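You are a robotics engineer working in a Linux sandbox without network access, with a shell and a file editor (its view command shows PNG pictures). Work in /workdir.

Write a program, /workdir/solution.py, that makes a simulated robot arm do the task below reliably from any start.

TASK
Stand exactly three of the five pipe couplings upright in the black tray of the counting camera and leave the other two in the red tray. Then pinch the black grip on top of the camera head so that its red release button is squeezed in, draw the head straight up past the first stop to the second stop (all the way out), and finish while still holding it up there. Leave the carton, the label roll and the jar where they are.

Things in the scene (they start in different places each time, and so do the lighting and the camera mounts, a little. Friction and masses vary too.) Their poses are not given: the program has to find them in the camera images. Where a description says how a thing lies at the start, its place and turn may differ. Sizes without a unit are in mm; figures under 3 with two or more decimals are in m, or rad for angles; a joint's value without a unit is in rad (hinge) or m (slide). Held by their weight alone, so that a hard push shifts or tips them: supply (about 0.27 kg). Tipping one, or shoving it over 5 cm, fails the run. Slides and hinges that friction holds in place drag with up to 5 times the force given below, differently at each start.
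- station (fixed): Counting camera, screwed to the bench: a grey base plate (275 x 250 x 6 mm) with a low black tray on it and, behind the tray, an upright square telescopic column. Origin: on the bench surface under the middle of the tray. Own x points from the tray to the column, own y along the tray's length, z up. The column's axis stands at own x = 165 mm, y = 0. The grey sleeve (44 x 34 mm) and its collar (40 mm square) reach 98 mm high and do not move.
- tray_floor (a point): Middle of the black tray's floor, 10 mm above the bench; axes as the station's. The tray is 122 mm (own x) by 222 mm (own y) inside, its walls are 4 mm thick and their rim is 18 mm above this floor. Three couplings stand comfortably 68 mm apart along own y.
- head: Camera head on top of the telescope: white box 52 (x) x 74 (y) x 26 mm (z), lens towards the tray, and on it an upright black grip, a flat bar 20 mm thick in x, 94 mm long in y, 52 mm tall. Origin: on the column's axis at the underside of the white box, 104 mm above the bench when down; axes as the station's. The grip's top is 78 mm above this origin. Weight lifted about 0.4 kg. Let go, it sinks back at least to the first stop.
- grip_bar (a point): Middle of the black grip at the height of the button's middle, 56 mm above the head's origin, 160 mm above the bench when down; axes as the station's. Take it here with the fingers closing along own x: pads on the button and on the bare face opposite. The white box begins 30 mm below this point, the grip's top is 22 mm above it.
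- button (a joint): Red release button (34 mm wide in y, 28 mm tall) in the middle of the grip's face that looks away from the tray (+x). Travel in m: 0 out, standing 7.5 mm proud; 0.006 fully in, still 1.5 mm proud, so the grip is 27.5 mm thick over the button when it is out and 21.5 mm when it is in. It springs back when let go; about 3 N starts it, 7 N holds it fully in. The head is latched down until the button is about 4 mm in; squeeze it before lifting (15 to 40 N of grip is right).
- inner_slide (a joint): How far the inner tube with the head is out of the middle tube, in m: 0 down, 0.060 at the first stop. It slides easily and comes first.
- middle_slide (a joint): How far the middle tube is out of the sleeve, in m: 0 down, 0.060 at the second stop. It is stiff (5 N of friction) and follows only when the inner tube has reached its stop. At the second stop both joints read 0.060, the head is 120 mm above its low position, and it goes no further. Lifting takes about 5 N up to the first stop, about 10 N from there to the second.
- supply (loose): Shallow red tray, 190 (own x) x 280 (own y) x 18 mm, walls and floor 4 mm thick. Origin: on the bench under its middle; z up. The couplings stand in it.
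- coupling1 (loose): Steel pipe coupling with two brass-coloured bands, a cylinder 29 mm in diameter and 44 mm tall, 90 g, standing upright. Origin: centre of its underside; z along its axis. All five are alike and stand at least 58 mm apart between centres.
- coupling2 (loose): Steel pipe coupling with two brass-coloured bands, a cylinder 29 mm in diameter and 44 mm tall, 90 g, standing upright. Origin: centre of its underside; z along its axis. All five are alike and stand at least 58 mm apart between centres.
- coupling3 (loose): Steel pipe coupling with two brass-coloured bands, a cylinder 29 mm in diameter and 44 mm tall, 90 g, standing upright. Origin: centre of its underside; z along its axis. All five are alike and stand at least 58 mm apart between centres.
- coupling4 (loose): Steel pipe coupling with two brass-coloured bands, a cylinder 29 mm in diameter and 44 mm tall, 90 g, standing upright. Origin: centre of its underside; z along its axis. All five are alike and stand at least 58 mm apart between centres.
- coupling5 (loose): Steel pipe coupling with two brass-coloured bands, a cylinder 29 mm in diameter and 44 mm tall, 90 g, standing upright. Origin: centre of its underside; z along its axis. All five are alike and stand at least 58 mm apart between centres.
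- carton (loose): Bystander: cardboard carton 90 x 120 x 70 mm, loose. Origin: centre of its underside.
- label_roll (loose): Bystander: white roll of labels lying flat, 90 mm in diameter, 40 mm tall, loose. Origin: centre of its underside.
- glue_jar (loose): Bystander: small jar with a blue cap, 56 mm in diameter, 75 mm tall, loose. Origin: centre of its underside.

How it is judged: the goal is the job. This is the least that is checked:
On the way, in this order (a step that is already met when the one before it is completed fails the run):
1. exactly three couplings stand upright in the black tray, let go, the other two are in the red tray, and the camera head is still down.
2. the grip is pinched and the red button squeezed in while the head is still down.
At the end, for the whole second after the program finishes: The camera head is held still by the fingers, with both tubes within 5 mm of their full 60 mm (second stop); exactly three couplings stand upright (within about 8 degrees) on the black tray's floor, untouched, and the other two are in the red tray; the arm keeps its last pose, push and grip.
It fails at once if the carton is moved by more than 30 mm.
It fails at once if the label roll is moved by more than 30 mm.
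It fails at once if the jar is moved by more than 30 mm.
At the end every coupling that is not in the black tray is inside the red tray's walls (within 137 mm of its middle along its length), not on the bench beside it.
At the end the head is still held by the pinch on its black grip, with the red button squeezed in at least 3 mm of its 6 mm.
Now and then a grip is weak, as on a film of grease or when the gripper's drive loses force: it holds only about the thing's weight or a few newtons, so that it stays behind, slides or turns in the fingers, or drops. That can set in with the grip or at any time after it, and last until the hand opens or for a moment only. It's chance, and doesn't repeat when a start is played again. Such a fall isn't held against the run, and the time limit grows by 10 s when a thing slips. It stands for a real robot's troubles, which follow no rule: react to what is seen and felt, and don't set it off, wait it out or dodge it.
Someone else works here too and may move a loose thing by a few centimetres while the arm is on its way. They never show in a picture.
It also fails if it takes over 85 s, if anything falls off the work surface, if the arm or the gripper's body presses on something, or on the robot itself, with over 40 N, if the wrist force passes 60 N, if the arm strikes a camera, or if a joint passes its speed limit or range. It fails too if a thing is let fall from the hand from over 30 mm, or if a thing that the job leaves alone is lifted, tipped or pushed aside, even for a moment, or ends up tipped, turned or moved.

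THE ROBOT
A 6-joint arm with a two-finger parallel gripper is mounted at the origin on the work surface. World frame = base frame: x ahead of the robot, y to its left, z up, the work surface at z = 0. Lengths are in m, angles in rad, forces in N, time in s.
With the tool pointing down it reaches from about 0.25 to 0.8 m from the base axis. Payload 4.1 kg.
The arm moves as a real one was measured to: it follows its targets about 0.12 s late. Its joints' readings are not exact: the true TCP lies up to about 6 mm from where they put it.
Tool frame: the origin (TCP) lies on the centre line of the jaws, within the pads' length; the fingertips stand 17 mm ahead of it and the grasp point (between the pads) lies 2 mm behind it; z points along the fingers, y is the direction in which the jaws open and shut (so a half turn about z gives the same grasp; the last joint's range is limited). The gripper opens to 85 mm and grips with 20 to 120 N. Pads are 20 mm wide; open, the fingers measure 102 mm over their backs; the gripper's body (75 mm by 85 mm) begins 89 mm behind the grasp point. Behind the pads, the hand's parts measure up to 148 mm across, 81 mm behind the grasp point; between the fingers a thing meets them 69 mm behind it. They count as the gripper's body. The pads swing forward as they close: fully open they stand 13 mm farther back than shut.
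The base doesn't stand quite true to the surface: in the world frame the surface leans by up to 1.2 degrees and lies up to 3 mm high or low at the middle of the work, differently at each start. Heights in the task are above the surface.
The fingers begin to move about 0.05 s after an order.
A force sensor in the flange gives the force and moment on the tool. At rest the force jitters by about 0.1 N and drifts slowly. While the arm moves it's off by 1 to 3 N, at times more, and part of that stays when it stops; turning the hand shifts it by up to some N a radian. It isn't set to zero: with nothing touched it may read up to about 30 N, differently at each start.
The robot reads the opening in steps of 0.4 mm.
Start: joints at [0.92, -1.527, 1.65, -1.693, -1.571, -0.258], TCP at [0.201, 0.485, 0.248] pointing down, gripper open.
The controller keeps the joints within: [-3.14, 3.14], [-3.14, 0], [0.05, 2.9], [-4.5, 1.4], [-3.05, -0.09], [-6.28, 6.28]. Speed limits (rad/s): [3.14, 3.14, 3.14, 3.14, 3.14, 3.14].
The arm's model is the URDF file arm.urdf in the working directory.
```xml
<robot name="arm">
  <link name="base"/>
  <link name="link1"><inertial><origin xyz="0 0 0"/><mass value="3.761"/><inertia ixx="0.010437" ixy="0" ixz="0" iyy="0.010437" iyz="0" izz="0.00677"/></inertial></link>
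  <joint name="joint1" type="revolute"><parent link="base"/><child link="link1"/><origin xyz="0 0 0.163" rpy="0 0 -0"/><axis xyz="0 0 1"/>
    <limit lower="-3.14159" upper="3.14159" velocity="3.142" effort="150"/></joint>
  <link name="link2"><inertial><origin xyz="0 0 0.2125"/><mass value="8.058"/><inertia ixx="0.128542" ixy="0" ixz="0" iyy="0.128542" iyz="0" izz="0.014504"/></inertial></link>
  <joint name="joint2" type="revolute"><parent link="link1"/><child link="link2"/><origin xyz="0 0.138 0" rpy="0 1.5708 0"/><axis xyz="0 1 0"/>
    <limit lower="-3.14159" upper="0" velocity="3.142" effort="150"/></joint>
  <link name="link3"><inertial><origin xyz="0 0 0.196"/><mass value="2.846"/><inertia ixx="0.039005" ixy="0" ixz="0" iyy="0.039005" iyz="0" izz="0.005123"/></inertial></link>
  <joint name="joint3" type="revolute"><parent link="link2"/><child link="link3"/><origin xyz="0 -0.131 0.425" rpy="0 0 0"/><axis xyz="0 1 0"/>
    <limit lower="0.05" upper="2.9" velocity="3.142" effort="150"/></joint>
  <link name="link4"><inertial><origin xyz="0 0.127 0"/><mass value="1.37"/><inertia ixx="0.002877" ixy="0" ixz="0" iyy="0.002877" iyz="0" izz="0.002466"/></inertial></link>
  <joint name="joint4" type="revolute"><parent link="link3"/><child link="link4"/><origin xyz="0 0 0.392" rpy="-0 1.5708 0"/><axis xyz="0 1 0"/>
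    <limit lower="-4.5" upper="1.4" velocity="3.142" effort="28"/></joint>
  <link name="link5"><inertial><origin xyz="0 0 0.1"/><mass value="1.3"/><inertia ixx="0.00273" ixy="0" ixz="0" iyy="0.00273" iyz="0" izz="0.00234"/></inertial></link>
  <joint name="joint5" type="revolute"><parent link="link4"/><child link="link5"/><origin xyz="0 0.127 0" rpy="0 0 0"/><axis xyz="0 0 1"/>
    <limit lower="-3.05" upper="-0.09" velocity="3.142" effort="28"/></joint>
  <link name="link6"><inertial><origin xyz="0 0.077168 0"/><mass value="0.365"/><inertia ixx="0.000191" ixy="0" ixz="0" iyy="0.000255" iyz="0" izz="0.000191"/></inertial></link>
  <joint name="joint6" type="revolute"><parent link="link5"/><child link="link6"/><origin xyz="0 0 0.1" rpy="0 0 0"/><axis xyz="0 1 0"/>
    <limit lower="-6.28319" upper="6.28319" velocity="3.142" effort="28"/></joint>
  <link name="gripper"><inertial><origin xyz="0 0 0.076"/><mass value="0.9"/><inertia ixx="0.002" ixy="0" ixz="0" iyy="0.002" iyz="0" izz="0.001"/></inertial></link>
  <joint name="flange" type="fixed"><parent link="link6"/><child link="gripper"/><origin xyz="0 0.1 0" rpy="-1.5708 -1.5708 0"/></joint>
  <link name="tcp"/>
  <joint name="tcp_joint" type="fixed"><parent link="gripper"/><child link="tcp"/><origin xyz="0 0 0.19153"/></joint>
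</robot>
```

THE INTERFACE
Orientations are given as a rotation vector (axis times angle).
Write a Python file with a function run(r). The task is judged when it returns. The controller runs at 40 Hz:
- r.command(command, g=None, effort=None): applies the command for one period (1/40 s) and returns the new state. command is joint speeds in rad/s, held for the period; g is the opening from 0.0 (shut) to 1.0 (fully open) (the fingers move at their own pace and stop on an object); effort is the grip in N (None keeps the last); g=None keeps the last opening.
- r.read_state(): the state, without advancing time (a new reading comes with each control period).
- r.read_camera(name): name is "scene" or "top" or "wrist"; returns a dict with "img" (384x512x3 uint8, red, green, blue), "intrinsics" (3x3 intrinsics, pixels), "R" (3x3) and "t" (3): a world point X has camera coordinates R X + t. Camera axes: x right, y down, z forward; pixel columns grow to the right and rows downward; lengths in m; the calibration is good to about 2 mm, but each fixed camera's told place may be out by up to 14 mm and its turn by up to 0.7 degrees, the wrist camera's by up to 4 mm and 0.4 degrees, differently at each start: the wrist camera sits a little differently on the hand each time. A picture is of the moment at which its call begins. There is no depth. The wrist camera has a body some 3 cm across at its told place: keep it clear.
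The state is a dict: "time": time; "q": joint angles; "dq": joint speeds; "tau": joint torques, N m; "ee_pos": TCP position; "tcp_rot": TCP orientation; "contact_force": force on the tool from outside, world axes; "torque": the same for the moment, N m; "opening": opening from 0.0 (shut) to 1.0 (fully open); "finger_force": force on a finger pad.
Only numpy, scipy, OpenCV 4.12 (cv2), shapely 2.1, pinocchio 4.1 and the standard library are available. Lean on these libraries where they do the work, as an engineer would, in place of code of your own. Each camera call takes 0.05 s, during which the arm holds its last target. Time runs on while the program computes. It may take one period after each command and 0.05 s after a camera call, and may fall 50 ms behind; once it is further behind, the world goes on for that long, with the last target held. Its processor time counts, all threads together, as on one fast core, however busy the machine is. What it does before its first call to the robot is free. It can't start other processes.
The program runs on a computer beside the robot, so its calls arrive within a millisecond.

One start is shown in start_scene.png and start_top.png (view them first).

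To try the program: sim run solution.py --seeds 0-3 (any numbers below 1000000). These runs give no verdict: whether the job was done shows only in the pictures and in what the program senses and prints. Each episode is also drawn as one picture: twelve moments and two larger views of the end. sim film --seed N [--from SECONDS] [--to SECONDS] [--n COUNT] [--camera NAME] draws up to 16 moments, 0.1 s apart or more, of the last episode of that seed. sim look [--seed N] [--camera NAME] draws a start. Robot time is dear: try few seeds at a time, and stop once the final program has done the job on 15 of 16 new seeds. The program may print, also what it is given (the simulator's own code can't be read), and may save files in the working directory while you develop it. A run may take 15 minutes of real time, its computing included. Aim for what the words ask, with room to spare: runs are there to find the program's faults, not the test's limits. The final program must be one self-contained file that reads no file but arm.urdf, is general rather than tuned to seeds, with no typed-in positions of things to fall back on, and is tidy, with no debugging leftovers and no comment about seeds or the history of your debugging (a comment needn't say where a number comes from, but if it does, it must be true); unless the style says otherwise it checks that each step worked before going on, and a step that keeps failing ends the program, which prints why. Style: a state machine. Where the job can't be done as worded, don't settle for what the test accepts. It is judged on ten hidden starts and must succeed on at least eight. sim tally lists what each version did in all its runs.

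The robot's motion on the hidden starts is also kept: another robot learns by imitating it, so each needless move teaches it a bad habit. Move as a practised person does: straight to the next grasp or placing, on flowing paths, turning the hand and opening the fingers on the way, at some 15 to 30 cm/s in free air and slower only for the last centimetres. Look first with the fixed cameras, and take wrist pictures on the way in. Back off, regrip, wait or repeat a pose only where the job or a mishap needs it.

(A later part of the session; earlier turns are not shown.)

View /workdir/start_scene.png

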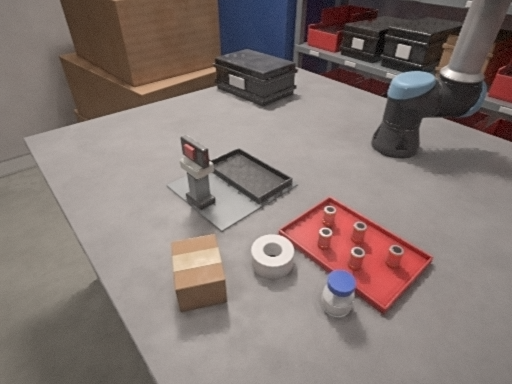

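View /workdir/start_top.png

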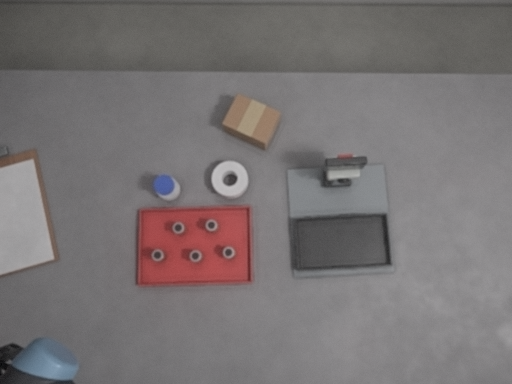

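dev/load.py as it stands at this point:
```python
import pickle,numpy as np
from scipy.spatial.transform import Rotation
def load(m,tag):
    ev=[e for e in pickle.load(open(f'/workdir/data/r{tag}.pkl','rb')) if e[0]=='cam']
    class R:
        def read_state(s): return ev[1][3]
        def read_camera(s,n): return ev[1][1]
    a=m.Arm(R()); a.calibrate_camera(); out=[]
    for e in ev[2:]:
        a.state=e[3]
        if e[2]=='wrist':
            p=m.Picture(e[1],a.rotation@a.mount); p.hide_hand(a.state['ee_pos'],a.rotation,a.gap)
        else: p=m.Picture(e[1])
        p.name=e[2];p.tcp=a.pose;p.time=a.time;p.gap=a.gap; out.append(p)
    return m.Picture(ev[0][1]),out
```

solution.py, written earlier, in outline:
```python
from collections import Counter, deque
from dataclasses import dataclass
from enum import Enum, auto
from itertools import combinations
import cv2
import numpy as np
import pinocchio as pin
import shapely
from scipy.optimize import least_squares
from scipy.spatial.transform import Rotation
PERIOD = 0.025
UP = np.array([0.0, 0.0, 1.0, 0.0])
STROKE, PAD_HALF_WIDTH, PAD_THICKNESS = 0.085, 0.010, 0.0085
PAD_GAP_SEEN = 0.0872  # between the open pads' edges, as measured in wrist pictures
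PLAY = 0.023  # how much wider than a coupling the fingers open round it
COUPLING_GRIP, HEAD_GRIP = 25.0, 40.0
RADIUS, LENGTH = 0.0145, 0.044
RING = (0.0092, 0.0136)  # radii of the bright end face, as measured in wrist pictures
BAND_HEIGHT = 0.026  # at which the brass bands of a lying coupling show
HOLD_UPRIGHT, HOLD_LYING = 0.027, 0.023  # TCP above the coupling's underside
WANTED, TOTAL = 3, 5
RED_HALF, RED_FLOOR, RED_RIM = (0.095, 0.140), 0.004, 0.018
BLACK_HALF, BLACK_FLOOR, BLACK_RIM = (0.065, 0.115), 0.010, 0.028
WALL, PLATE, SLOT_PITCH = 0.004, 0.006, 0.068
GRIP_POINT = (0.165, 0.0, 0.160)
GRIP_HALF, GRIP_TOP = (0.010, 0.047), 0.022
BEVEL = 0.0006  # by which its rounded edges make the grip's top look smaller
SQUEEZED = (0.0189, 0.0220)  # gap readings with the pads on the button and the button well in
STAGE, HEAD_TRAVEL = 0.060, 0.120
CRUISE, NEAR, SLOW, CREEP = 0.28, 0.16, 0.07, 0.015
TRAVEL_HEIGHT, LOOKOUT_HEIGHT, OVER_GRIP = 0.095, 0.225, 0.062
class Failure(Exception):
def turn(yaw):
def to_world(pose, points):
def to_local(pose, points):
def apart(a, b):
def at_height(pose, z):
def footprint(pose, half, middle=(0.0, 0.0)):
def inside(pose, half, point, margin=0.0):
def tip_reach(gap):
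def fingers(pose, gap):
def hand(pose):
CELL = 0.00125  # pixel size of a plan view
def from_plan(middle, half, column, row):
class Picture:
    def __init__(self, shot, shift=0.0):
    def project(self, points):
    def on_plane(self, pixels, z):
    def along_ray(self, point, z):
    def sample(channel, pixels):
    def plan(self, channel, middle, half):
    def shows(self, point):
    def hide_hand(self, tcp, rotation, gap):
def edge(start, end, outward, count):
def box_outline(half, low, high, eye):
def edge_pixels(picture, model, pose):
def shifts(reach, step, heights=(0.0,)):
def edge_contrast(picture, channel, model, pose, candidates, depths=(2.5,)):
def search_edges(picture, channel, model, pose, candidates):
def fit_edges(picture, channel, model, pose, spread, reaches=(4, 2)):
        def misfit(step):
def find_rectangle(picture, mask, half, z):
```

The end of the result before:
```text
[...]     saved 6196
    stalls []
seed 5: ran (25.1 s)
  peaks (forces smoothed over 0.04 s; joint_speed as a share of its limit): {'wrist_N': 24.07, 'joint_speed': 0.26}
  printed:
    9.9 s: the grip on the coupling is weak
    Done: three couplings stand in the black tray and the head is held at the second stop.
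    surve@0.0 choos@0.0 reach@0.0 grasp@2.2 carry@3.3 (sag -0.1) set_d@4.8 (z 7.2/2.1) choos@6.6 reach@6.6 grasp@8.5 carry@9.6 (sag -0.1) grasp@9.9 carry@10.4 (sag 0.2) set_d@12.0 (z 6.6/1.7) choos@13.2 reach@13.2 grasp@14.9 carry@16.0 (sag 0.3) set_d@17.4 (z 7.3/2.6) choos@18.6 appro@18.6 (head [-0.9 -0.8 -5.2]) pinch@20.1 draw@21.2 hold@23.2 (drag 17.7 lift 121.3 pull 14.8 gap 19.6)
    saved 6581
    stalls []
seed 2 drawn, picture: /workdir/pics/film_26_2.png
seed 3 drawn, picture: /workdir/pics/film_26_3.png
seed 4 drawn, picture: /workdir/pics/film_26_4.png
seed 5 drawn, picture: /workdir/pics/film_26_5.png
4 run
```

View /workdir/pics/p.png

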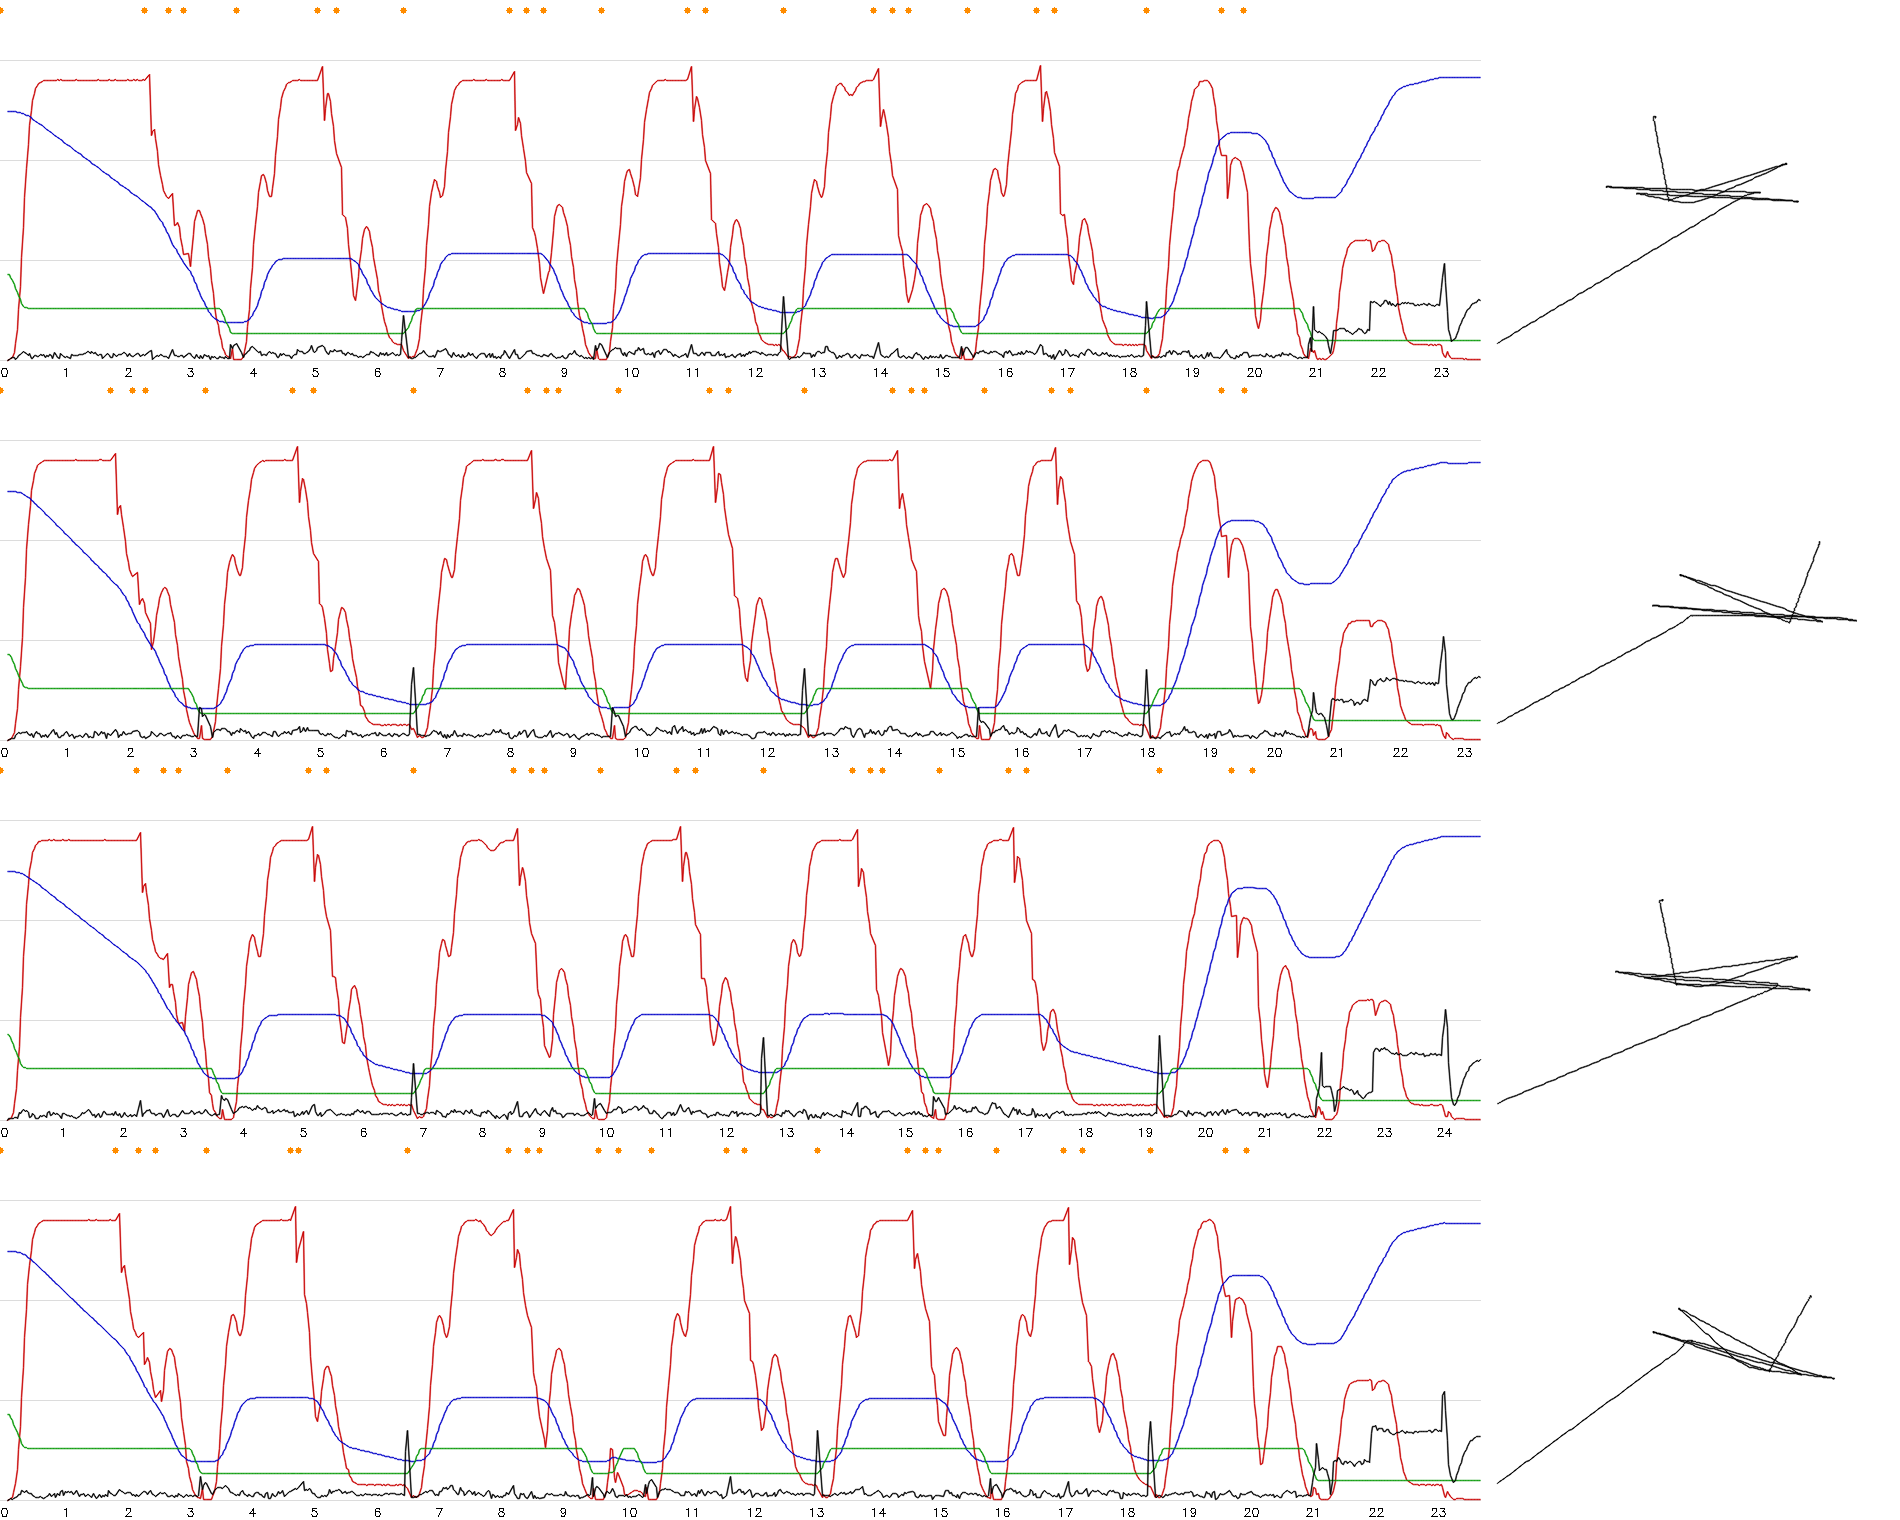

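```bash
cd /workdir; cat > dev/t6.py <<'E'
import sys; sys.path.insert(0,'dev'); sys.path.insert(0,'.')
import solution as m, cv2, numpy as np, pickle
from load import load
ims=[]
for tag in sys.argv[1:]:
    top,P=load(m,tag); o=[]
    for p in P:
        if p.name=='wrist' and .024<p.gap<.03:
            c=p.tcp[:3]+[0,0,.017]; best=0
            for th in np.arange(.3,1,.03):
                f=[x for x in m.find_rings(p,c,(.04,.04),th) if abs(m.to_local(p.tcp,x)[1])<.004]
                if f: best=th; l=m.to_local(p.tcp,f[0])*1e3; n=len(f)
            o.append('%.2f(%.1f,%.1f)'%(best,*l[:2])); u=p.project(c).astype(int)
            ims.append(cv2.resize((p.rgb[...,::-1]*(.6+.4*p.clear[...,None])).astype(np.uint8)[u[1]-50:u[1]+40,u[0]-40:u[0]+40],None,fx=2,fy=2))
    print(tag,*o)
while len(ims)%12: ims.append(0*ims[0])
cv2.imwrite('pics/m.png',np.vstack([np.hstack(ims[i:i+12]) for i in range(0,len(ims),12)]))
E
python3 dev/t6.py 6196 0531 5526 0913 9214 6581
```

View /workdir/pics/m.png

```text
6196 0.66(0.4,0.3) 0.66(0.6,-0.0) 0.75(0.3,0.3) 0.78(0.2,0.1) 0.69(0.3,0.2) 0.42(-0.2,-0.1) 0.69(0.5,0.0) 0.72(0.2,0.1) 0.69(0.3,0.3) 0.66(0.4,0.2) 0.42(-0.0,-0.0) 0.75(0.3,0.1)
0531 0.66(0.7,-0.1) 0.63(0.9,-0.3) 0.69(0.7,-0.2) 0.66(0.7,-0.1) 0.66(0.7,-0.1) 0.66(0.8,-0.3) 0.63(1.1,-0.2) 0.66(0.7,-0.1) 0.72(0.0,-0.1) 0.75(-0.1,-0.2) 0.75(-0.1,-0.3) 0.66(0.2,-0.1)
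5526 0.60(-0.0,-1.2) 0.60(0.2,-1.1) 0.57(0.5,-1.1) 0.54(0.6,-1.1) 0.60(0.2,-1.1) 0.54(0.3,-1.0) 0.60(0.3,-0.6) 0.60(0.4,-1.0) 0.60(-0.1,-1.1) 0.57(0.2,-0.9) 0.57(0.0,-1.0) 0.60(0.1,-1.0)
0913 0.60(-0.9,0.8) 0.57(-0.8,0.7) 0.57(-0.9,0.9) 0.57(-0.9,0.9) 0.63(1.7,0.8) 0.60(1.3,0.9) 0.57(1.8,0.7) 0.60(1.6,0.9) 0.66(-0.3,0.9) 0.63(-0.3,1.0) 0.60(-0.7,1.1) 0.63(-0.2,1.0)
9214 0.60(-0.0,1.1) 0.66(0.4,0.7) 0.72(0.5,0.3) 0.66(0.6,0.2) 0.63(-0.2,1.0) 0.63(0.3,0.8) 0.69(0.4,0.5) 0.72(0.5,0.4) 0.60(-0.5,1.1) 0.63(-0.4,0.6) 0.63(-0.4,0.6) 0.72(-0.3,0.5)
6581 0.63(0.0,1.0) 0.66(-0.0,0.4) 0.66(-0.0,0.3) 0.54(0.5,0.2) 0.63(-0.1,1.0) 0.63(-0.2,0.9) 0.66(0.1,0.4) 0.69(-0.2,0.2) 0.66(0.1,0.3) 0.66(0.0,0.9) 0.69(0.2,0.3) 0.72(0.2,0.3) 0.69(0.2,0.3)
```

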